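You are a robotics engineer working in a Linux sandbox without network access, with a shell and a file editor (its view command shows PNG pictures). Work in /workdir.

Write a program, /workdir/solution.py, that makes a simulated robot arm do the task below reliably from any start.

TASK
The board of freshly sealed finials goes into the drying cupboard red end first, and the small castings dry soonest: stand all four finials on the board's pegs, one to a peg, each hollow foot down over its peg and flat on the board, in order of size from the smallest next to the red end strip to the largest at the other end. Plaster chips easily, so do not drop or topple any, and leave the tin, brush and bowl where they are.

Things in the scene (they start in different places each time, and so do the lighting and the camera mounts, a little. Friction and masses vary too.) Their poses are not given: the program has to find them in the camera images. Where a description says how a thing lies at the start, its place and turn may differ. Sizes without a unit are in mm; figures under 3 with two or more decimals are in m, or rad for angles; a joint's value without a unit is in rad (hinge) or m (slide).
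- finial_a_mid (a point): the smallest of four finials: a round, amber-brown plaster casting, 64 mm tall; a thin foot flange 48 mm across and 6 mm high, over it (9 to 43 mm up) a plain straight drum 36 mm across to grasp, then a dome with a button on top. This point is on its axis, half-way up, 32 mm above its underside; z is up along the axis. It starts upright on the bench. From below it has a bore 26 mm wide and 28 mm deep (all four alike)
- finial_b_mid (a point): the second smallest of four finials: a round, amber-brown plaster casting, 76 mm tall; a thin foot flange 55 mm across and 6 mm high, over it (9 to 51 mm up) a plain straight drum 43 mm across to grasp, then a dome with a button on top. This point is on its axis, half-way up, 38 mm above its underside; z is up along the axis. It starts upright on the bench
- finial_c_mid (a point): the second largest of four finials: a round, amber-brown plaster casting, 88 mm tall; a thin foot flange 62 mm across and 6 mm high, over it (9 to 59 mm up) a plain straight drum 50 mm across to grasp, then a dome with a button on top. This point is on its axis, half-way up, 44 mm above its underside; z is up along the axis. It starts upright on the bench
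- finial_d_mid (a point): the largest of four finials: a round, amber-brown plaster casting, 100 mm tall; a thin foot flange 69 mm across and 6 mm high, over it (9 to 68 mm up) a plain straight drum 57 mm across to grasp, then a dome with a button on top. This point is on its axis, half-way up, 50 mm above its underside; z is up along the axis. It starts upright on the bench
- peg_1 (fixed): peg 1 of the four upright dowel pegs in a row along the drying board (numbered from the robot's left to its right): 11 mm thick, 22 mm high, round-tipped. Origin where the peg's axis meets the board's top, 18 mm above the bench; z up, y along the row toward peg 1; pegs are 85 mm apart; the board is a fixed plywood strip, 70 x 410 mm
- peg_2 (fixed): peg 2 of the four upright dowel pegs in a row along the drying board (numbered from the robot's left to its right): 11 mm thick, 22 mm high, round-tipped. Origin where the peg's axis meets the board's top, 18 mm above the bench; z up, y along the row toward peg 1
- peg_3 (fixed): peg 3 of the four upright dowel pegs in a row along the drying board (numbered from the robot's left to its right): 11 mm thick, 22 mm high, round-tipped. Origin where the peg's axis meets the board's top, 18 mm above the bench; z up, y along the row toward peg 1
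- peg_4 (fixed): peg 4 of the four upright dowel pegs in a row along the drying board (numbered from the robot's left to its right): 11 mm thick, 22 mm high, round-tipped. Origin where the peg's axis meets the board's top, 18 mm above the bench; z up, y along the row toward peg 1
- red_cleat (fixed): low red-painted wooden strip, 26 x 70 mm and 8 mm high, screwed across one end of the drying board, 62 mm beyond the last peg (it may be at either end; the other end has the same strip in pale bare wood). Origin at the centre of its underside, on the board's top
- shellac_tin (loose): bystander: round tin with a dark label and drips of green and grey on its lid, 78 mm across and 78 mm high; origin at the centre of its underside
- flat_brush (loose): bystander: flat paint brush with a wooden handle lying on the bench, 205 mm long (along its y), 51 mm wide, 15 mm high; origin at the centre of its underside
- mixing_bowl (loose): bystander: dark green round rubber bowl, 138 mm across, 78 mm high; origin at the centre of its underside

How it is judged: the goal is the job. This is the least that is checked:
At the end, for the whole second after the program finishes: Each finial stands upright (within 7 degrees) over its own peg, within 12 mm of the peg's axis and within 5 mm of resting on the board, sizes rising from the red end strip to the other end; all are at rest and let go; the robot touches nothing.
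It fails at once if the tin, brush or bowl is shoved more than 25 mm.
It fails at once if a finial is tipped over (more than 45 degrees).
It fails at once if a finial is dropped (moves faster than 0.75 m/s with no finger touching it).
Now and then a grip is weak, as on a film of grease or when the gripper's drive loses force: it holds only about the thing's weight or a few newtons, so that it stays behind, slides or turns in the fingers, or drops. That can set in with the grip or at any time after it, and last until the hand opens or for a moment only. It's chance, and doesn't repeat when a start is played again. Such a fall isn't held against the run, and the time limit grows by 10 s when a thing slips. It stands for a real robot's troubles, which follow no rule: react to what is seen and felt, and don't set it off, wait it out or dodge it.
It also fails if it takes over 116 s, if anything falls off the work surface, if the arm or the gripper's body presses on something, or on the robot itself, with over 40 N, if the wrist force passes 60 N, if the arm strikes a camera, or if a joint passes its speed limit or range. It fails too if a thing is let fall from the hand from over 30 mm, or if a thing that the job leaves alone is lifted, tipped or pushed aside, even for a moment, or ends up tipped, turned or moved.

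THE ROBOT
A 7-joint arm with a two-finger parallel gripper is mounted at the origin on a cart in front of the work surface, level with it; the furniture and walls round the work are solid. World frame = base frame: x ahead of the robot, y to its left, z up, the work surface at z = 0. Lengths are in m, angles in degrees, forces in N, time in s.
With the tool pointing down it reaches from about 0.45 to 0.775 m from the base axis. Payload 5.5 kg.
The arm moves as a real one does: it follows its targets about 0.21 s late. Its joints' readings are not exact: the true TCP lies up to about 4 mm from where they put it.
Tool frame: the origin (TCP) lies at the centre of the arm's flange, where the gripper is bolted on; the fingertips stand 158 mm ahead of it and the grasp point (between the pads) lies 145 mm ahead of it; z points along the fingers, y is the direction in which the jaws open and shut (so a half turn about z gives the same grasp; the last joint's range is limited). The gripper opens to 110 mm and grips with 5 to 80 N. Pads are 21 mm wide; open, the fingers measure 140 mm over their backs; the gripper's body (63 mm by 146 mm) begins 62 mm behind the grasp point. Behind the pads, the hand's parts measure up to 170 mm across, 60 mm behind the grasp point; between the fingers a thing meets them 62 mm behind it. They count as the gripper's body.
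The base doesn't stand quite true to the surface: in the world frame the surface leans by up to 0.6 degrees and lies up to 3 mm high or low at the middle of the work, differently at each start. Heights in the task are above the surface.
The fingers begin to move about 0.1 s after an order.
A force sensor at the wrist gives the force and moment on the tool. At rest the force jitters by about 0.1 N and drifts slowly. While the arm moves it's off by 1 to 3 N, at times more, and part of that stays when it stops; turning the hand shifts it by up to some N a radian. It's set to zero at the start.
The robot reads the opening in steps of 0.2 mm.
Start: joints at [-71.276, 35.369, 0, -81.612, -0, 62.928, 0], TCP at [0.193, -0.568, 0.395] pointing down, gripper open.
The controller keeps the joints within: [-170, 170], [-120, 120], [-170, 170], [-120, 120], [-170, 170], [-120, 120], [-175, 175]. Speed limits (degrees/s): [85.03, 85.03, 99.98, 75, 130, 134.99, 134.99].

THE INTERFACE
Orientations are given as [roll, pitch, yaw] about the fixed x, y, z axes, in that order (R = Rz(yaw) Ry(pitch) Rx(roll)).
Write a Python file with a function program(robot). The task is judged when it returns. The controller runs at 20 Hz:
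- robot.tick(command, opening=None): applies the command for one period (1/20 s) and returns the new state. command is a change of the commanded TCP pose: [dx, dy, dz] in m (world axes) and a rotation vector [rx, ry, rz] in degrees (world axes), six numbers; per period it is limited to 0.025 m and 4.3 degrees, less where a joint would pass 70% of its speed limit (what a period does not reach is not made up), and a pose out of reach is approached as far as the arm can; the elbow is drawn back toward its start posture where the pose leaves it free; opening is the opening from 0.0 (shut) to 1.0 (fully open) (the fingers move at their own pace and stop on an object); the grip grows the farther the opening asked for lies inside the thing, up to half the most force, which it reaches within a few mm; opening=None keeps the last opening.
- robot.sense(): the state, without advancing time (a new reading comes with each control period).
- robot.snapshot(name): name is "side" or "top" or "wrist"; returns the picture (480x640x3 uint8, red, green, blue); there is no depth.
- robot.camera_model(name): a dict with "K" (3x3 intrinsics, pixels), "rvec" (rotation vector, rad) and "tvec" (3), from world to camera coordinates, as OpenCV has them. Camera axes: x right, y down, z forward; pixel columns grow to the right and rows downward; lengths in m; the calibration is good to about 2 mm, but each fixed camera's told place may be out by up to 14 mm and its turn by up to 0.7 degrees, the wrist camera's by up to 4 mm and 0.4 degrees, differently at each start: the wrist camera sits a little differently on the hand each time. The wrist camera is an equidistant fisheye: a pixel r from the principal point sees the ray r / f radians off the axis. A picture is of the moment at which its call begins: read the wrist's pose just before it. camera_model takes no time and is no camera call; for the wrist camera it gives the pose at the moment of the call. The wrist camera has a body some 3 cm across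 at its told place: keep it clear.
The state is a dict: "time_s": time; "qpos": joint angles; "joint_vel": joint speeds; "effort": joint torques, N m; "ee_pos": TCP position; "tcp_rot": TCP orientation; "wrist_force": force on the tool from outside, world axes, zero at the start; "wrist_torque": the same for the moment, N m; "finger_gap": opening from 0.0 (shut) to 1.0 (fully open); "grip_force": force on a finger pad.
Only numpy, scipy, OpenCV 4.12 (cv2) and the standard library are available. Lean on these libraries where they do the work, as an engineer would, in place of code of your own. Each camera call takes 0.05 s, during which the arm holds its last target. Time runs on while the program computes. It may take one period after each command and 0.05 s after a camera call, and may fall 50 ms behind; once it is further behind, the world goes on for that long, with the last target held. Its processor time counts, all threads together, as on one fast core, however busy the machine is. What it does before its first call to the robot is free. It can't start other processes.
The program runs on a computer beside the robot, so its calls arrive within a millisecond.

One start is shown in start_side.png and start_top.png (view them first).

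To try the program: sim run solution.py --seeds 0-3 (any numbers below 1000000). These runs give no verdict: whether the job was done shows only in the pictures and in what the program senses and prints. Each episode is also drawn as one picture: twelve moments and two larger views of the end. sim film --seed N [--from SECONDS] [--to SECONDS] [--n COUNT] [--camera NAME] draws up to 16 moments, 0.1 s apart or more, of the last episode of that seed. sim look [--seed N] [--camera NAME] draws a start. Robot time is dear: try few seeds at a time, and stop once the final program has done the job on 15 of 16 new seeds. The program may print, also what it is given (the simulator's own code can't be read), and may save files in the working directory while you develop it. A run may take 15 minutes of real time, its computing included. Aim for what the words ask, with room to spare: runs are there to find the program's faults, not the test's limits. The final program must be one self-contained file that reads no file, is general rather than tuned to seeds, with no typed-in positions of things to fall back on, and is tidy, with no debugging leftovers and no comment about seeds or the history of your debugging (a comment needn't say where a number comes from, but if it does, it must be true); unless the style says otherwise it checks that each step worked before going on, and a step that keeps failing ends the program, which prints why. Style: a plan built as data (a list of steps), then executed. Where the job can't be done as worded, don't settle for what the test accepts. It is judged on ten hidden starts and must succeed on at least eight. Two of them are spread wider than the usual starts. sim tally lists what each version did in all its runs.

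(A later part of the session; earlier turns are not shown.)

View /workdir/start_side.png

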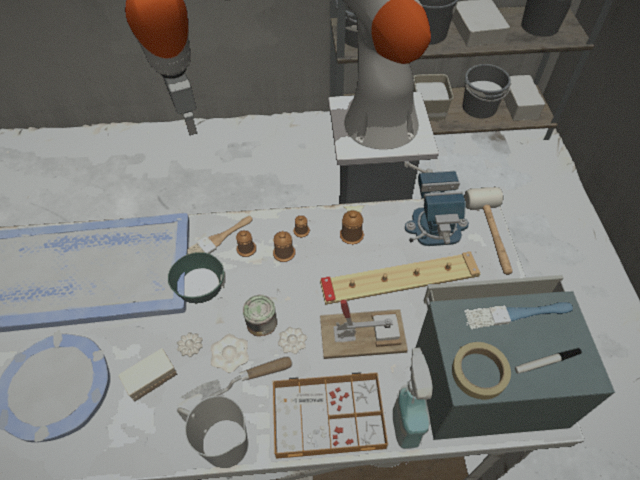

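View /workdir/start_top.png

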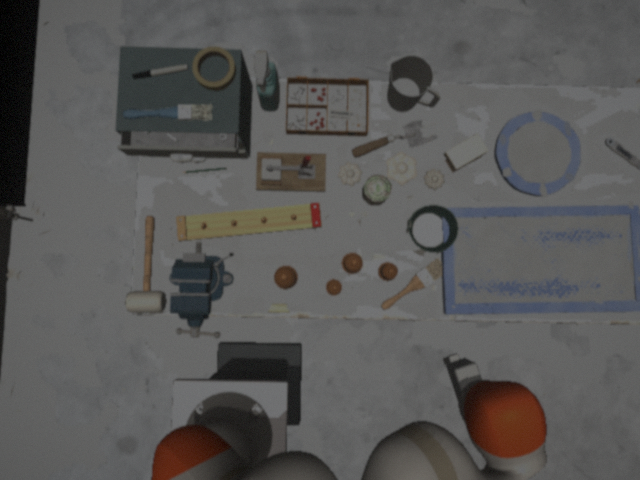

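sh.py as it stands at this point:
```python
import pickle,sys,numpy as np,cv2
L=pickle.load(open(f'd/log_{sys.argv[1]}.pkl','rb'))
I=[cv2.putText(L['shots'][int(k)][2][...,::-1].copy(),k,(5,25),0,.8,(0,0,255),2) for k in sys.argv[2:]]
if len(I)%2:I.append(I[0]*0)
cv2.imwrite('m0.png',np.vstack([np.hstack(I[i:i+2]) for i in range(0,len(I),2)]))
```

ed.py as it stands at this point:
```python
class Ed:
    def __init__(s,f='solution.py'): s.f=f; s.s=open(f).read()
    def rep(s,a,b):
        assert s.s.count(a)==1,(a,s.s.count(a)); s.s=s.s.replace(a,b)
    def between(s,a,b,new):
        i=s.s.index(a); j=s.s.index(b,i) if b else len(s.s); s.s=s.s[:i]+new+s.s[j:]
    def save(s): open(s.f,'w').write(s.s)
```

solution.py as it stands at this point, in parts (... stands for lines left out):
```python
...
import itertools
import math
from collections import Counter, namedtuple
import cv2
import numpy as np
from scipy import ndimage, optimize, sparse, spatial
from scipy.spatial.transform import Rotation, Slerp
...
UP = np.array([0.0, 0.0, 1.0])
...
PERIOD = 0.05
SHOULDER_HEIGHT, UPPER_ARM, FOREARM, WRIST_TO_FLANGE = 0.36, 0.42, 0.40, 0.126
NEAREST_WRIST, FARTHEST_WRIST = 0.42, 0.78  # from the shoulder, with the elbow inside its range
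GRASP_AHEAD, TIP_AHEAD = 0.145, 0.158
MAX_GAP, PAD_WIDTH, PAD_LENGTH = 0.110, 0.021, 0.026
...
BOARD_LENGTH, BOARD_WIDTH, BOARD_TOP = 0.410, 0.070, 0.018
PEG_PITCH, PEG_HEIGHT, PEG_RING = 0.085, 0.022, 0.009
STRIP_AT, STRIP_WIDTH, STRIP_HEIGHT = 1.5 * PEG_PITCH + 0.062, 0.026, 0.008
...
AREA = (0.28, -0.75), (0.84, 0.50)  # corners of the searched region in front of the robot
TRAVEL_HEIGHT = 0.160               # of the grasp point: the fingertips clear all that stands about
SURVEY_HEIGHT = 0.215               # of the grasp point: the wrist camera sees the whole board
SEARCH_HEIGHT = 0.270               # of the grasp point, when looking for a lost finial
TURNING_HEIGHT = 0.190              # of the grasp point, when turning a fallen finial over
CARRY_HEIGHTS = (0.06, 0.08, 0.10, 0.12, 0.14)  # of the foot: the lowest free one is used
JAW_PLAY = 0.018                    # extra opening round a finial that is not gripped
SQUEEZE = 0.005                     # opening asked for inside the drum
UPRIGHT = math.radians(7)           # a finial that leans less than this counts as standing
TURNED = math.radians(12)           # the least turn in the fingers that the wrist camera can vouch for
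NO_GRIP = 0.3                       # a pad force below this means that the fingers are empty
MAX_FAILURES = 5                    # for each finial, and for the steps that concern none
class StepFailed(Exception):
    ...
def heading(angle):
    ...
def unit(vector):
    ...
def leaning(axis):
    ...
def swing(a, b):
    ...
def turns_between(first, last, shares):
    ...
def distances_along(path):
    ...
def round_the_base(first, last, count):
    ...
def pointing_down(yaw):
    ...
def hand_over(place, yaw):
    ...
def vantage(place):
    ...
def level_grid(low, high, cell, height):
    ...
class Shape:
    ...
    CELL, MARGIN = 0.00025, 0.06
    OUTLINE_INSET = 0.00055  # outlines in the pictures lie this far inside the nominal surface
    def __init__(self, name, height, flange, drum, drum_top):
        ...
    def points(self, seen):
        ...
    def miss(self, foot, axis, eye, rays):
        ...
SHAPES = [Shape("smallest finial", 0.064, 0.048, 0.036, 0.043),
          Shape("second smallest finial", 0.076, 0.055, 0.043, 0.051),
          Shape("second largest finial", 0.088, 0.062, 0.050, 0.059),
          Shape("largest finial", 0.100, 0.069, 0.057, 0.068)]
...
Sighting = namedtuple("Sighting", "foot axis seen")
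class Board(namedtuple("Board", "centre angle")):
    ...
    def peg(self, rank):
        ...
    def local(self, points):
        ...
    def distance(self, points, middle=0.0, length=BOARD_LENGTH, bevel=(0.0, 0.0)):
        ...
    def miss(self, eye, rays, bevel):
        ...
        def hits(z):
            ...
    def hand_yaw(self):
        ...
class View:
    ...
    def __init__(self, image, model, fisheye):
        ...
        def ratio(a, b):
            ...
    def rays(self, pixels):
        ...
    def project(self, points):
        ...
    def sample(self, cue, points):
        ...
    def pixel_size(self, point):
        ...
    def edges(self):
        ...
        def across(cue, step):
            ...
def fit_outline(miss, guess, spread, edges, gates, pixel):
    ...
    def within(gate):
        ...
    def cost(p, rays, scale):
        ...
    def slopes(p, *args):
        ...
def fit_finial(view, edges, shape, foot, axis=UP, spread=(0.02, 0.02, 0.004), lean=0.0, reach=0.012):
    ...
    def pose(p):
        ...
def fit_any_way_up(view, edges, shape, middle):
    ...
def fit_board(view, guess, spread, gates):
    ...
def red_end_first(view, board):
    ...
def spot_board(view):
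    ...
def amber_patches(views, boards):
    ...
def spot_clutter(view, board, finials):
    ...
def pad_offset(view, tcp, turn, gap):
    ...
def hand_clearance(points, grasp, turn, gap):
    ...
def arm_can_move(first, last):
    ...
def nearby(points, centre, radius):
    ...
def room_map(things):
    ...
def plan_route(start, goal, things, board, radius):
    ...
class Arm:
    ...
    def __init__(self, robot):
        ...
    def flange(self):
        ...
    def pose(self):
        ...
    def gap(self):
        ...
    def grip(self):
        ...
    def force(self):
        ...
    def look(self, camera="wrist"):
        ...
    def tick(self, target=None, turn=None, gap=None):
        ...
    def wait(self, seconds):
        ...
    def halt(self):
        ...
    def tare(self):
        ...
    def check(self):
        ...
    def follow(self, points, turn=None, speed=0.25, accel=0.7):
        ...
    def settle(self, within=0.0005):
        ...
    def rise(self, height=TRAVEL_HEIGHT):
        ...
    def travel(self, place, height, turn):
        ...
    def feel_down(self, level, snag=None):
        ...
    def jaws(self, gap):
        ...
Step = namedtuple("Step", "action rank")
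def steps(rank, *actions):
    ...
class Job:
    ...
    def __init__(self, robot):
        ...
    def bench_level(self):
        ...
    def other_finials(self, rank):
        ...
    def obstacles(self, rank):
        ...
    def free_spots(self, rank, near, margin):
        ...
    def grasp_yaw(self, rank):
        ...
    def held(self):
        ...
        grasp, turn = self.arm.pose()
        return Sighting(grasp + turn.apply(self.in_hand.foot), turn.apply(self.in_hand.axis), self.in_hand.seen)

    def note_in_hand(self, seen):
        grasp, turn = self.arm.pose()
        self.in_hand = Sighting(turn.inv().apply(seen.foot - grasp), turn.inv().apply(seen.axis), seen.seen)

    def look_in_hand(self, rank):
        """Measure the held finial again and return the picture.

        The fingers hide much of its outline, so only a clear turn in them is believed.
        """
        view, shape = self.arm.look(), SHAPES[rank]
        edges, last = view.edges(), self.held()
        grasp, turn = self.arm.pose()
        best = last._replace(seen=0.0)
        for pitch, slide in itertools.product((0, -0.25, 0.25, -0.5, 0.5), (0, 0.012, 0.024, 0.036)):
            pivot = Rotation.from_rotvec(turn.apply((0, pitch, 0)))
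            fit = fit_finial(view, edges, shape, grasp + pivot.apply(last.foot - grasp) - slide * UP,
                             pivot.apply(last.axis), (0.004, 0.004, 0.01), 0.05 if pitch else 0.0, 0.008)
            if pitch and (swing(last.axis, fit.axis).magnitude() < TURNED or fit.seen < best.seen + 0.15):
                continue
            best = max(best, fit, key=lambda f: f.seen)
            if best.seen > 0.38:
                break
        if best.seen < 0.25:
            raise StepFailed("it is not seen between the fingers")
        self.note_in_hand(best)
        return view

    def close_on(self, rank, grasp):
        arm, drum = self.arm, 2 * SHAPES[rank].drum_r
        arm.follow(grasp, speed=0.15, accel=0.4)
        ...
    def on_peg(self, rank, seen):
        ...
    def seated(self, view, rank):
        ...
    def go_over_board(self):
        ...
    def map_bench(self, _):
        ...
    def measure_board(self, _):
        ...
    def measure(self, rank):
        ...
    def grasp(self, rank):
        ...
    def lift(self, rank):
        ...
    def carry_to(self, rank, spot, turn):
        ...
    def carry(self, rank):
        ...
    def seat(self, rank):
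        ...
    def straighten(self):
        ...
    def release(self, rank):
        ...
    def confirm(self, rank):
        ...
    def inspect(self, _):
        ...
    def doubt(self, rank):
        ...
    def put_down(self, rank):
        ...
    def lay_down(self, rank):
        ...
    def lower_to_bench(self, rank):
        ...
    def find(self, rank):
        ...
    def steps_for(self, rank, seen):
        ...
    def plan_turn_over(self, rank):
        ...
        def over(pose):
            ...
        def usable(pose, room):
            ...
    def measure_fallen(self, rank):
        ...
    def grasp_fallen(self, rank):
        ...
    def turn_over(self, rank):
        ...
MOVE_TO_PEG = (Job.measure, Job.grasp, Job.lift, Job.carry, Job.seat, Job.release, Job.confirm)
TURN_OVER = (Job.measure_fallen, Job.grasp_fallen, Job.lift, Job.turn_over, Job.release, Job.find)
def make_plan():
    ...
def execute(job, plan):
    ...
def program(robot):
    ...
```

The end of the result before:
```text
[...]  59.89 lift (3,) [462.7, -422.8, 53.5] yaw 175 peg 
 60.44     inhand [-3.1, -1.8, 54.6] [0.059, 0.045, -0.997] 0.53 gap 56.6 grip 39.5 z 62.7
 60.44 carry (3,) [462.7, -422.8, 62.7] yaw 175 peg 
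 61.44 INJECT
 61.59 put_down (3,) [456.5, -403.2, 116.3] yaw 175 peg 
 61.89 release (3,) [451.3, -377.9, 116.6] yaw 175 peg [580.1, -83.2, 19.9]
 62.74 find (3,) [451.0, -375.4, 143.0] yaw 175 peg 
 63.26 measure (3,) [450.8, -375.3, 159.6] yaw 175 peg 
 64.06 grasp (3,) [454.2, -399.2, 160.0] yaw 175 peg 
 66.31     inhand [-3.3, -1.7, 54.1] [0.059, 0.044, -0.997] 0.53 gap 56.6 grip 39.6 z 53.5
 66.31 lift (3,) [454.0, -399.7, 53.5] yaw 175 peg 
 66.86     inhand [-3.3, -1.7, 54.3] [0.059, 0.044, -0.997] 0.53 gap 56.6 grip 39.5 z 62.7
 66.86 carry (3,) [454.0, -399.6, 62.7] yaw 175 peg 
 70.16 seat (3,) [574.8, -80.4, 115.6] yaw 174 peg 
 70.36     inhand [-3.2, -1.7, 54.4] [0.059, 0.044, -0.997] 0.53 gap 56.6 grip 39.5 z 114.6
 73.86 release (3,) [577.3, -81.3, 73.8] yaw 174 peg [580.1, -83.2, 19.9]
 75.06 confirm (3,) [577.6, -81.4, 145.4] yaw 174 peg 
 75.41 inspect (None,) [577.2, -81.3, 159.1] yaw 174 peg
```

```bash
cd /workdir; grep -A22 "52.42 lift" d/ev_9838.txt; grep -B2 "52.42 lift" d/ev_9838.txt; n=$(grep -A1 "52.42 lift" d/ev_9838.txt | tail -1 | grep -o '#[0-9]*' | tr -d '#'); echo $n; python3 sh.py 9838 $((n-1)) $n $((n+1)) $((n+2)); cp d/log_* keep/
```

View /workdir/m0.png

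```text
 52.42 lift (3,) [444.7, -422.0, 53.4] yaw 175 peg 
 52.98     fit_finial #27 ('largest fi', [444.0, -419.2, 6.2], [0.0, -0.0, 1.0], 0.33)
 52.98     fit_finial #27 ('largest fi', [453.2, -421.6, -2.9], [0.0, -0.0, 1.0], 0.25)
 53.03     fit_finial #27 ('largest fi', [451.8, -421.4, -4.4], [0.0, -0.0, 1.0], 0.25)
 53.03     fit_finial #27 ('largest fi', [445.4, -419.5, 11.9], [0.0, -0.0, 1.0], 0.33)
 53.09     fit_finial #27 ('largest fi', [445.1, -419.1, 10.3], [-0.011, -0.048, 0.999], 0.53)
 53.09     fit_finial #27 ('largest fi', [446.8, -420.1, 5.9], [0.035, 0.016, 0.999], 0.25)
 53.17     fit_finial #27 ('largest fi', [453.0, -420.4, -3.8], [-0.025, -0.082, 0.996], 0.31)
 53.17     fit_finial #27 ('largest fi', [448.7, -419.1, -8.3], [-0.02, -0.056, 0.998], 0.28)
 53.23     fit_finial #27 ('largest fi', [444.9, -419.2, 11.7], [0.054, -0.064, 0.996], 0.56)
 53.23     fit_finial #27 ('largest fi', [443.1, -419.3, 9.9], [0.313, -0.046, 0.948], 0.33)
 53.29     fit_finial #27 ('largest fi', [444.6, -419.2, 14.6], [0.285, -0.118, 0.951], 0.33)
 53.29     fit_finial #27 ('largest fi', [431.4, -418.4, -23.0], [0.378, -0.085, 0.922], 0.58)
 53.29     inhand [8.5, -1.6, 86.2] [-0.33, -0.008, -0.944] 0.58 gap 56.3 grip 40.0 z 62.5
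 53.29 put_down (3,) [444.7, -422.0, 62.5] yaw 175 peg 
 53.34     fit_finial #28 ('largest fi', [431.6, -418.5, -19.8], [0.379, -0.085, 0.922], 0.58)
 53.34     inhand [8.4, -1.6, 85.5] [-0.33, -0.008, -0.944] 0.58 gap 56.3 grip 40.0 z 65.1
 54.44     fit_finial #29 ('largest fi', [463.5, -425.6, -15.9], [0.007, -0.003, 1.0], 0.53)
 54.44     inhand [7.9, -1.7, 82.7] [-0.33, -0.008, -0.944] 0.53 gap 56.3 grip 40.0 z 64.9
 54.64 release (3,) [444.5, -421.8, 64.9] yaw 175 peg [580.1, -83.2, 19.9]
 55.94 find (3,) [444.7, -422.1, 147.3] yaw 175 peg 
 56.34     fit_finial #30 ('largest fi', [580.1, -83.2, 19.9], [0.0, 0.0, 1.0], 0.0)
 56.34     fit_finial #30 ('largest fi', [580.1, -83.2, 19.9], [0.0, 0.0, 1.0], 0.0)
 52.42     fit_finial #26 ('largest fi', [444.7, -421.3, -1.6], [-0.0, 0.0, 1.0], 0.53)
 52.42     inhand [-3.1, -1.7, 54.8] [0.058, 0.046, -0.997] 0.53 gap 56.6 grip 39.5 z 53.4
 52.42 lift (3,) [444.7, -422.0, 53.4] yaw 175 peg 
27
```

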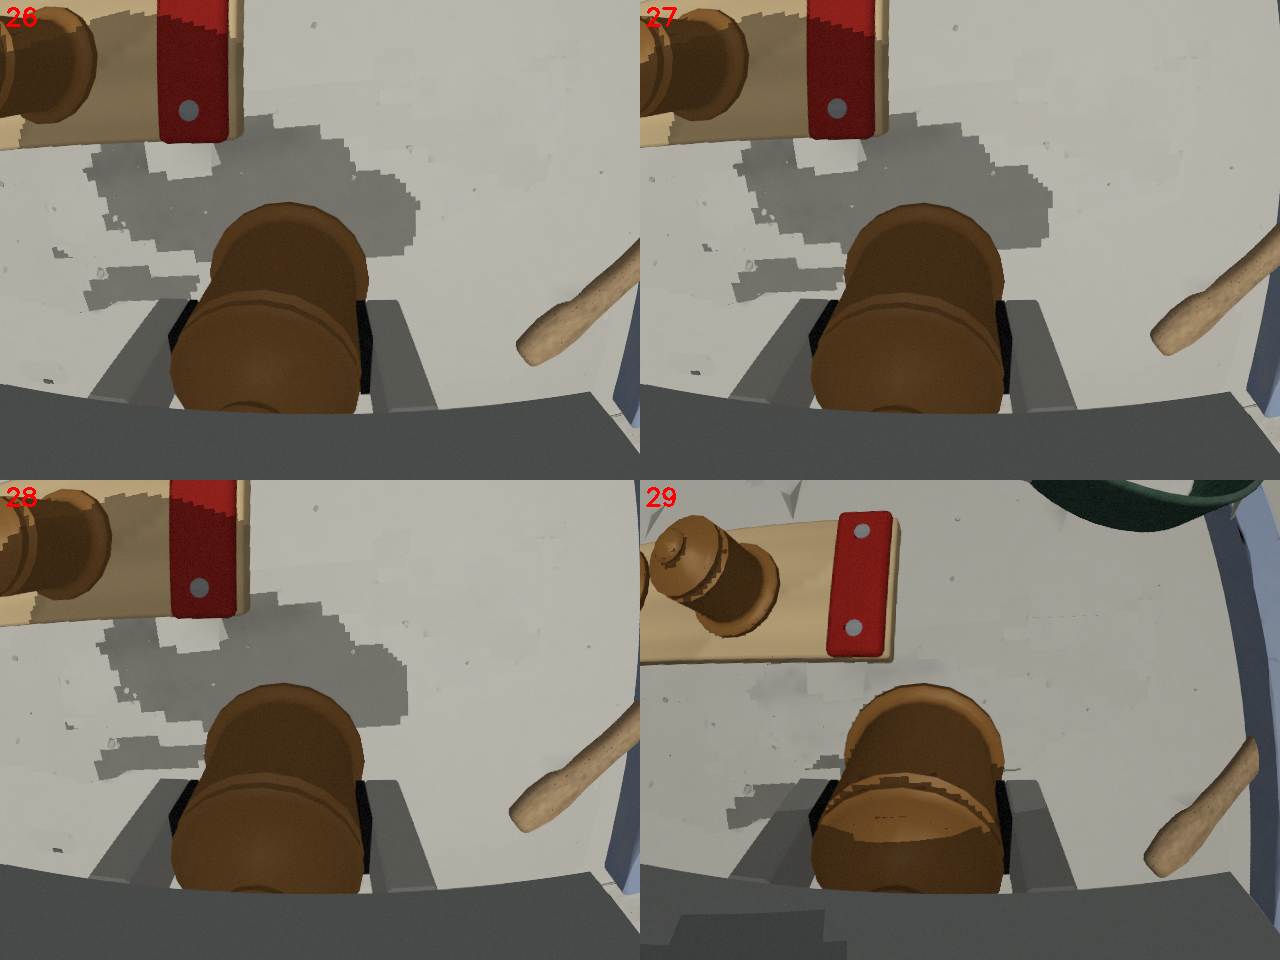

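```bash
cd /workdir; rm inject.py; python3 - <<'E'
from ed import Ed
e=Ed()
e.between("    def look_in_hand","        if best.seen < 0.25",'''    def look_in_hand(self, rank):
        """Measure the held finial again and return the picture.

        The fingers hide much of its outline, so the simplest account that fits is taken:
        that it has not moved, that it has slid, and only then that it has turned.
        """
        view, shape = self.arm.look(), SHAPES[rank]
        edges, last = view.edges(), self.held()
        grasp, turn = self.arm.pose()
        best = last._replace(seen=0.0)
        turns = [(0.0, 0.0)] + [(pitch, 0.05) for pitch in (0.0, -0.25, 0.25, -0.5, 0.5)]
        for (pitch, lean), slide in itertools.product(turns, (0, 0.012, 0.024, 0.036)):
            pivot = Rotation.from_rotvec(turn.apply((0, pitch, 0)))
            fit = fit_finial(view, edges, shape, grasp + pivot.apply(last.foot - grasp) - slide * UP,
                             pivot.apply(last.axis), (0.004, 0.004, 0.01), lean, 0.008)
            above_bench = shape.points(fit)[:, 2].min() > self.bench_level() - 0.012
            if above_bench and fit.seen > best.seen + (0.1 if pitch else 0.0):
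                best = fit
            if best.seen > 0.4:
                break
''')
e.save()
E
cat > an9.py <<'E'
from solution import *
import pickle,re,glob
L=pickle.load(open('keep/log_9838.pkl','rb'))
class R:
    k=0
    def sense(s): return L['shots'][s.k][3]
    def camera_model(s,n): return L['shots'][s.k][1]
    def snapshot(s,n): return L['shots'][s.k][2]
r=R();j=Job(r);j.board=Board(np.array([.56,-.2,.02]),1.5);j.arm.camera_error=np.array([1.8,2.1,.9])/1000
j.in_hand=Sighting(np.array([-3.1,-1.7,54.8])/1000,unit(np.array([.058,.046,-.997])),0)
for r.k in (26,27,28,29): j.look_in_hand(3);print(j.in_hand)
E
python3 an9.py; python3 -m pyflakes solution.py; awk 'length>130' solution.py; wc -l solution.py; sed -n '/^# ---.* the job/,$p' solution.py
```

```text
Sighting(foot=array([-0.00313093, -0.00180763,  0.05434786]), axis=array([ 0.05801482,  0.04601176, -0.99725483]), seen=0.5555555555555556)
Sighting(foot=array([-0.00305228,  0.00054371,  0.05196129]), axis=array([ 0.04505071, -0.00710238, -0.99895945]), seen=0.5555555555555556)
Sighting(foot=array([-0.00303008,  0.00049836,  0.05193047]), axis=array([ 0.04505071, -0.00710238, -0.99895945]), seen=0.5277777777777778)
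Sighting(foot=array([-0.00305397,  0.0006012 ,  0.05189835]), axis=array([ 0.04505071, -0.00710238, -0.99895945]), seen=0.5555555555555556)
        outer, inner = (view.sample(view.brightness, tcp + (points + trials[:, None] + k * np.array(outward)) @ turn.as_matrix().T)
            patches = sorted((middle for middle, _ in amber_patches([view], [self.board])), key=lambda p: np.linalg.norm(p - last))
1062 solution.py
# ---------------------------------------------------------------- the job

Step = namedtuple("Step", "action rank")


def steps(rank, *actions):
    return [Step(action, rank) for action in actions]


class Job:
    """What is known of the bench, and the actions that steps are made of.

    Finials are ranked by size from 0, and so are their pegs from the red strip. An action raises
    StepFailed if its check fails, and may return further steps to be done next.
    """

    def __init__(self, robot):
        self.arm = Arm(robot)
        self.board = self.clutter = None
        self.front = None    # the bench is known to reach this near to the robot: a finial stood there
        self.leave = None    # the hand pose in which a fallen finial is to be set down
        self.finials = []    # the latest Sighting of each
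        self.in_hand = None  # the held finial's Sighting, from the grasp point in tool axes

    # -- what the actions share

    def bench_level(self):
        return self.board.centre[2] - BOARD_TOP

    def other_finials(self, rank):
        """Points on all finials but one."""
        return np.vstack([SHAPES[k].points(f) for k, f in enumerate(self.finials) if k != rank])

    def obstacles(self, rank):
        return np.vstack([self.clutter, self.other_finials(rank)])

    def free_spots(self, rank, near, margin):
        """Places on the near side of the board with room to stand a finial, the nearest first."""
        grid, room = room_map(self.obstacles(rank))
        need = SHAPES[rank].flange_r + margin
        reach, ahead = np.linalg.norm(grid, axis=2), grid[..., 0]
        spots = grid[(room > need + 0.005) & (self.board.distance(grid) > need) & (0.44 < reach) & (reach < 0.74)
                     & (self.front < ahead) & (ahead < self.board.centre[0])]
        return spots[np.argsort(np.linalg.norm(spots[:, :2] - near[:2], axis=1))] + self.bench_level() * UP

    def grasp_yaw(self, rank):
        """The yaw with most room round a standing finial, above all from the other finials.

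        Where there is plenty, it is the one nearest to the yaw for placing.
        """
        shape = SHAPES[rank]
        grasp = self.finials[rank].foot + shape.grip_height * UP
        yaws = np.radians(np.arange(95, 266, 5))
        merit = -0.004 * np.abs(yaws - self.board.hand_yaw())
        for things in (self.obstacles(rank), self.other_finials(rank)):
            points = nearby(things, grasp, 0.13)
            merit += [min(hand_clearance(points, grasp, pointing_down(yaw), 2 * shape.drum_r + JAW_PLAY), 0.025) for yaw in yaws]
        return yaws[merit.argmax()]

    def held(self):
        """The held finial's Sighting in the world."""
        grasp, turn = self.arm.pose()
        return Sighting(grasp + turn.apply(self.in_hand.foot), turn.apply(self.in_hand.axis), self.in_hand.seen)

    def note_in_hand(self, seen):
        grasp, turn = self.arm.pose()
        self.in_hand = Sighting(turn.inv().apply(seen.foot - grasp), turn.inv().apply(seen.axis), seen.seen)

    def look_in_hand(self, rank):
        """Measure the held finial again and return the picture.

        The fingers hide much of its outline, so the simplest account that fits is taken:
        that it has not moved, that it has slid, and only then that it has turned.
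        """
        view, shape = self.arm.look(), SHAPES[rank]
        edges, last = view.edges(), self.held()
        grasp, turn = self.arm.pose()
        best = last._replace(seen=0.0)
        turns = [(0.0, 0.0)] + [(pitch, 0.05) for pitch in (0.0, -0.25, 0.25, -0.5, 0.5)]
        for (pitch, lean), slide in itertools.product(turns, (0, 0.012, 0.024, 0.036)):
            pivot = Rotation.from_rotvec(turn.apply((0, pitch, 0)))
            fit = fit_finial(view, edges, shape, grasp + pivot.apply(last.foot - grasp) - slide * UP,
                             pivot.apply(last.axis), (0.004, 0.004, 0.01), lean, 0.008)
            above_bench = shape.points(fit)[:, 2].min() > self.bench_level() - 0.012
            if above_bench and fit.seen > best.seen + (0.1 if pitch else 0.0):
                best = fit
            if best.seen > 0.4:
                break
        if best.seen < 0.25:
            raise StepFailed("it is not seen between the fingers")
        self.note_in_hand(best)
        return view

    def close_on(self, rank, grasp):
        arm, drum = self.arm, 2 * SHAPES[rank].drum_r
        arm.follow(grasp, speed=0.15, accel=0.4)
        arm.settle(0.001)
        arm.jaws(drum - SQUEEZE)
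        self.note_in_hand(self.finials[rank]._replace(seen=0.0))
        if abs(arm.gap() - drum) > 0.002 or arm.grip() < 8:
            raise StepFailed(f"the fingers closed to {arm.gap() * 1000:.1f} mm with {arm.grip():.1f} N")
        arm.least_grip = 0.8 * arm.grip()
        self.look_in_hand(rank)

    def on_peg(self, rank, seen):
        off = seen.foot - self.board.peg(rank)
        return seen.seen > 0.55 and leaning(seen.axis) < UPRIGHT and np.linalg.norm(off[:2]) < 0.01 and abs(off[2]) < 0.008

    def seated(self, view, rank):
        edges, peg = view.edges(), self.board.peg(rank)
        fits = [fit_finial(view, edges, SHAPES[rank], peg, UP, (0.01, 0.01, 0.005), lean, reach)
                for lean, reach in ((0.0, 0.005), (0.0, 0.012), (0.05, 0.008))]
        return self.on_peg(rank, max(fits, key=lambda fit: fit.seen - leaning(fit.axis)))

    def go_over_board(self):
        turn = pointing_down(self.board.hand_yaw())
        self.arm.travel(self.board.centre + turn.apply((0.05, 0.014, 0)), SURVEY_HEIGHT, turn)

    # -- getting to know the bench

    def map_bench(self, _):
        top, side = self.arm.look("top"), self.arm.look("side")
        self.board = red_end_first(top, spot_board(top))
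        patches = amber_patches((top, side), (self.board, spot_board(side)))[:len(SHAPES)]
        if len(patches) < len(SHAPES):
            raise StepFailed("fewer than four finials are in view")
        feet = [foot for foot, _ in sorted(patches, key=lambda patch: patch[1])]
        self.finials = [Sighting(foot, UP, 0.0) for foot in feet]
        self.clutter = spot_clutter(top, self.board, feet)

    def measure_board(self, _):
        arm = self.arm
        self.go_over_board()
        arm.camera_error = arm.camera_error + pad_offset(arm.look(), *arm.flange(), arm.gap())
        view = arm.look()
        board, outline = fit_board(view, self.board, (0.03, 0.03, 0.01, 0.1), (0.03, 0.015, 0.005, 0.002, 0.002))
        if outline < 0.6 or abs(board.centre[2] - BOARD_TOP) > 0.015:
            raise StepFailed("the board's outline does not fit the picture")
        correction = board.centre - self.board.centre
        self.board = red_end_first(view, board)
        self.clutter += correction
        self.finials = [f._replace(foot=f.foot + correction) for f in self.finials]
        self.front = min(f.foot[0] for f in self.finials)

    # -- moving one finial

    def measure(self, rank):
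        arm, foot = self.arm, self.finials[rank].foot
        arm.rise()
        arm.tick(gap=MAX_GAP)
        arm.travel(foot, TRAVEL_HEIGHT, hand_over(foot, self.grasp_yaw(rank)))
        view = arm.look()
        seen = fit_finial(view, view.edges(), SHAPES[rank], foot)
        if seen.seen < 0.7 or abs(seen.foot[2] - foot[2]) > 0.014:
            raise StepFailed("it is not standing where it was last seen")
        self.finials[rank] = seen

    def grasp(self, rank):
        arm, shape = self.arm, SHAPES[rank]
        grasp = self.finials[rank].foot + shape.grip_height * UP
        arm.tick(gap=2 * shape.drum_r + JAW_PLAY)
        arm.follow(np.r_[grasp[:2], arm.target[2]], hand_over(grasp, self.grasp_yaw(rank)))
        self.close_on(rank, grasp)

    def lift(self, rank):
        arm, before = self.arm, self.in_hand
        arm.follow(arm.target + 0.012 * UP, speed=0.06)
        arm.settle(0.003)
        self.look_in_hand(rank)
        if np.linalg.norm(self.in_hand.foot - before.foot) > 0.004:
            raise StepFailed("it did not come up with the hand")

    def carry_to(self, rank, spot, turn):
        """Take the held finial round the other things to a spot, as low as they allow."""
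        arm, shape = self.arm, SHAPES[rank]
        hang = turn.apply(self.in_hand.foot)
        things = self.obstacles(rank)
        path = plan_route(arm.target, spot - hang, things, self.board, shape.flange_r)
        run = distances_along(path)
        turns = turns_between(arm.turn, turn, run / run[-1])
        for height in np.add(CARRY_HEIGHTS, self.bench_level()):
            lifted = path + (height - hang[2]) * UP
            high = things[things[:, 2] > height - 0.02]
            if all(len(nearby(high, p, shape.flange_r + 0.008)) == 0
                   and hand_clearance(nearby(high, p, 0.12), p, turns[k], arm.gap()) > 0.01 for k, p in enumerate(lifted)):
                break
        arm.follow(lifted[0], speed=0.15)
        arm.follow(lifted[1:], turn, speed=0.2, accel=0.5)
        arm.follow(spot - hang + 0.04 * UP, speed=0.15)

    def carry(self, rank):
        self.carry_to(rank, self.board.peg(rank), pointing_down(self.board.hand_yaw()))

    def seat(self, rank):
        """Measure finial and board in one picture from close by, line them up and lower."""
        arm = self.arm
        arm.settle(0.001)
        view = self.look_in_hand(rank)
        board, outline = fit_board(view, self.board, (0.002, 0.002, 0.0002, 0.003), (0.004, 0.002))
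        peg = (board if outline > 0.1 else self.board).peg(rank)
        self.straighten()
        arm.follow(np.r_[(peg - arm.turn.apply(self.in_hand.foot))[:2], arm.target[2]], speed=0.05)
        level = peg[2] - arm.turn.apply(self.in_hand.foot)[2]
        arm.feel_down(level, snag=level + PEG_HEIGHT)
        if arm.pose()[0][2] > level + 0.005:
            self.look_in_hand(rank)
            if self.held().foot[2] > peg[2] + 0.005:
                arm.follow(arm.target + 0.005 * UP, speed=0.03)
                raise StepFailed("it came to rest above the board")
        self.finials[rank] = Sighting(peg, UP, 0.0)

    def straighten(self):
        """Tilt the hand so that a finial that has turned in the fingers hangs upright."""
        axis = self.held().axis
        if leaning(axis) > TURNED:
            self.arm.follow(self.arm.target, swing(axis, UP) * self.arm.turn)
            self.arm.settle(0.002)

    def release(self, rank):
        arm = self.arm
        arm.least_grip, self.in_hand = 0.0, None
        arm.jaws(2 * SHAPES[rank].drum_r + 0.014)
        if arm.gap() < 2 * SHAPES[rank].drum_r + 0.008:
            raise StepFailed("the fingers did not open")
        arm.rise()
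        arm.tick(gap=MAX_GAP)

    def confirm(self, rank):
        self.arm.settle(0.001)
        if not self.seated(self.arm.look(), rank):
            raise StepFailed("it is not seen standing over its peg")

    def inspect(self, _):
        self.go_over_board()
        view = self.arm.look()
        astray = [rank for rank in range(len(SHAPES)) if not self.seated(view, rank)]
        if astray:
            return [Step(Job.doubt, rank) for rank in astray] + steps(None, Job.inspect)
        return []

    # -- putting things right

    def doubt(self, rank):
        raise StepFailed("in the last look it is not standing over its peg")

    def put_down(self, rank):
        """Empty the hand: stand what it still holds on its peg or on the bench, whichever is nearer."""
        arm, start, peg = self.arm, self.finials[rank], self.board.peg(rank)
        arm.least_grip = 0.0
        if self.in_hand is None:
            return []
        arm.settle(0.004)
        if arm.grip() < NO_GRIP:
            self.finials[rank] = start._replace(foot=self.held().foot * (1, 1, 0))
            return steps(rank, Job.release)
        if np.linalg.norm(self.held().foot - start.foot) > 0.004:
            self.look_in_hand(rank)
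        now = self.held()
        if np.linalg.norm(now.foot - start.foot) <= 0.004:
            return steps(rank, Job.release)
        arm.least_grip = NO_GRIP
        if leaning(now.axis) > 0.6:
            return steps(rank, Job.lay_down, Job.release)
        spots = [peg, *self.free_spots(rank, now.foot, 0.008)[:1]]
        if leaning(start.axis) < UPRIGHT and self.board.distance(start.foot) > 0:
            spots.append(start.foot)
        spot = min(spots, key=lambda s: np.linalg.norm((s - now.foot)[:2]) * (0.5 if s is peg else 1))
        above = np.linalg.norm((spot - now.foot)[:2]) < 0.01
        if spot is peg:
            return steps(rank, *([] if above else [Job.carry]), Job.seat, Job.release)
        self.straighten()
        if not above:
            self.carry_to(rank, spot, arm.turn)
        self.lower_to_bench(rank)
        return steps(rank, Job.release)

    def lay_down(self, rank):
        """Lower a finial that is held on its side, onto a free piece of bench unless it is just off it."""
        arm, now = self.arm, self.held()
        if now.foot[2] > self.bench_level() + 0.06:
            for spot in self.free_spots(rank, now.foot, 0.03)[:1]:
                arm.travel(spot, TURNING_HEIGHT, arm.turn)
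        self.lower_to_bench(rank)

    def lower_to_bench(self, rank):
        """Bring the held finial straight down until its lowest point rests on the bench."""
        arm = self.arm
        arm.settle(0.003)
        self.look_in_hand(rank)
        drop = SHAPES[rank].points(self.held())[:, 2].min() - self.bench_level()
        level = arm.pose()[0][2] - drop
        if drop > 0.035:
            arm.follow(np.r_[arm.target[:2], level + 0.025], speed=0.15)
        arm.feel_down(level)
        if arm.pose()[0][2] > level + 0.022:
            raise StepFailed("it came to rest well above the bench")
        self.finials[rank] = self.held()

    def find(self, rank):
        """Look for a finial, first where it was last and then all over, and return the steps it needs."""
        arm, shape, last = self.arm, SHAPES[rank], self.finials[rank].foot
        arm.rise()
        arm.tick(gap=MAX_GAP)
        sweep = sorted((0.55 * heading(a) for a in (-0.7, -0.3, 0.1)), key=lambda p: np.linalg.norm(p - last))
        lookouts = [(arm.target, arm.target[2], arm.turn)]
        lookouts += [(vantage(place), SEARCH_HEIGHT, pointing_down(math.pi)) for place in [last] + sweep]
        for tried, lookout in enumerate(lookouts):
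            arm.travel(*lookout)
            view = arm.look()
            if self.seated(view, rank):
                self.finials[rank] = Sighting(self.board.peg(rank), UP, 1.0)
                return []
            edges, best = view.edges(), Sighting(last, UP, 0.0)
            patches = sorted((middle for middle, _ in amber_patches([view], [self.board])), key=lambda p: np.linalg.norm(p - last))
            for middle in patches if tried else patches[:1]:
                best = max(best, fit_any_way_up(view, edges, shape, middle + self.bench_level() * UP), key=lambda f: f.seen)
                if best.seen > 0.9:
                    break
            if best.seen > (0.7 if tried else 0.9):
                return self.steps_for(rank, best)
        raise StepFailed("it is nowhere to be seen")

    def steps_for(self, rank, seen):
        """Take note of a finial that was found, and return the steps that it needs."""
        for other, taken in enumerate(self.finials):
            if other != rank and np.linalg.norm((taken.foot - seen.foot)[:2]) < 0.02:
                self.finials[other] = self.finials[rank]  # the rough map had their sizes the wrong way round
        if leaning(seen.axis) < UPRIGHT:
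            self.finials[rank] = seen._replace(axis=UP)
            return [] if self.on_peg(rank, seen) else steps(rank, *MOVE_TO_PEG)
        self.finials[rank] = seen
        return steps(rank, *TURN_OVER)

    def plan_turn_over(self, rank):
        """Hand poses to take a fallen finial and to stand it up or, failing that, to lay it another way."""
        shape, seen = SHAPES[rank], self.finials[rank]
        lean, side = leaning(seen.axis), unit(np.cross(UP, seen.axis))
        grasp = seen.foot + seen.axis * (shape.grip_height - 0.004 * rank)
        grasp[2] = max(grasp[2], self.bench_level() + 0.024)
        strip = level_grid(*AREA, 0.008, self.board.centre[2]).reshape(-1, 3)
        pegs = [self.board.peg(k) + PEG_HEIGHT * UP for k in range(len(SHAPES))]
        things = np.vstack([self.obstacles(rank), strip[self.board.distance(strip) < 0], pegs])
        home = np.r_[0.55 * unit(grasp[:2]), TURNING_HEIGHT], pointing_down(math.pi)

        def over(pose):
            return np.r_[pose[0][:2], TURNING_HEIGHT], pose[1]

        def usable(pose, room):
            wrist = pose[0] - pose[1].apply((GRASP_AHEAD + WRIST_TO_FLANGE) * UP)
            return (wrist[0] < max(self.board.centre[0], pose[0][0]) + 0.02  # tall furniture stands beyond the board
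                    and arm_can_move(home, over(pose)) and arm_can_move(over(pose), pose)
                    and hand_clearance(nearby(things, pose[0], 0.35), *pose, 2 * shape.drum_r + JAW_PLAY) > room)

        spots = []
        for spot in self.free_spots(rank, grasp, 0.02):
            if len(spots) < 10 and all(np.linalg.norm(spot - other) > 0.06 for other in spots):
                spots.append(spot)
        yaws = sorted(np.radians(np.arange(-180, 180, 20)), key=abs)
        tilts = sorted({min(lean, math.radians(t)) for t in (45, 38, 32)}, reverse=True) + [0.0, 0.35, -0.35]
        across = math.atan2(side[1], side[0]) + math.pi / 2
        jaw_yaws = sorted((across, across + math.pi), key=math.cos)
        for tilt, jaw_yaw in itertools.product(tilts, jaw_yaws):
            jaws_across = pointing_down(jaw_yaw)
            take = grasp, Rotation.from_rotvec(tilt * side) * jaws_across
            if not usable(take, 0.001):
                continue
            stands = lean - tilt < math.radians(68)
            for spot, yaw in itertools.product(spots, yaws):
                change = Rotation.from_rotvec(yaw * UP) * Rotation.from_rotvec(-lean * side * stands)
                if stands:
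                    leave = spot + change.apply(grasp - seen.foot), change * take[1]
                else:
                    leave = np.r_[spot[:2], grasp[2]], change * take[1]
                    again = leave[0], change * Rotation.from_rotvec(math.radians(38) * side) * jaws_across
                    if not usable(again, 0.015):
                        continue
                if usable(leave, 0.012) and arm_can_move(over(take), over(leave)):
                    return take, leave
        raise StepFailed("it has fallen where the hand cannot take it")

    def measure_fallen(self, rank):
        arm, seen = self.arm, self.finials[rank]
        arm.travel(vantage(seen.foot + seen.axis * SHAPES[rank].height / 2), TURNING_HEIGHT, pointing_down(math.pi))
        view = arm.look()
        now = fit_finial(view, view.edges(), SHAPES[rank], seen.foot, seen.axis, (0.02, 0.02, 0.005), lean=0.1)
        if now.seen < 0.7 or np.linalg.norm((now.foot - seen.foot)[:2]) > 0.008:
            raise StepFailed("it has rolled on")
        self.finials[rank] = now

    def grasp_fallen(self, rank):
        (grasp, turn), self.leave = self.plan_turn_over(rank)
        self.arm.tick(gap=2 * SHAPES[rank].drum_r + JAW_PLAY)
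        self.arm.travel(grasp, TURNING_HEIGHT, turn)
        self.close_on(rank, grasp)

    def turn_over(self, rank):
        place, turn = self.leave
        self.arm.rise(TURNING_HEIGHT)
        self.arm.travel(place, TURNING_HEIGHT, turn)
        self.lower_to_bench(rank)


MOVE_TO_PEG = (Job.measure, Job.grasp, Job.lift, Job.carry, Job.seat, Job.release, Job.confirm)
TURN_OVER = (Job.measure_fallen, Job.grasp_fallen, Job.lift, Job.turn_over, Job.release, Job.find)


def make_plan():
    plan = steps(None, Job.map_bench, Job.measure_board)
    for rank in range(len(SHAPES)):
        plan += steps(rank, *MOVE_TO_PEG)
    return plan + steps(None, Job.inspect)


def execute(job, plan):
    """Work through the plan. After a failure the finial concerned is put down, found and planned anew."""
    failures = Counter()
    while plan:
        step, *plan = plan
        try:
            plan = (step.action(job, step.rank) or []) + plan
        except StepFailed as why:
            subject = "bench" if step.rank is None else SHAPES[step.rank].name
            print(f"{subject}: step '{step.action.__name__}' failed: {why}")
            failures[step.rank] += 1
            if failures[step.rank] >= MAX_FAILURES:
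                print(f"Giving up after {MAX_FAILURES} failures with the {subject}.")
                return
            if step.rank is None:
                plan = [step] + plan
            else:
                plan = steps(step.rank, Job.put_down, Job.find) + [s for s in plan if s.rank != step.rank]
    print("All four finials are seen standing on their pegs.")


def program(robot):
    execute(Job(robot), make_plan())
```

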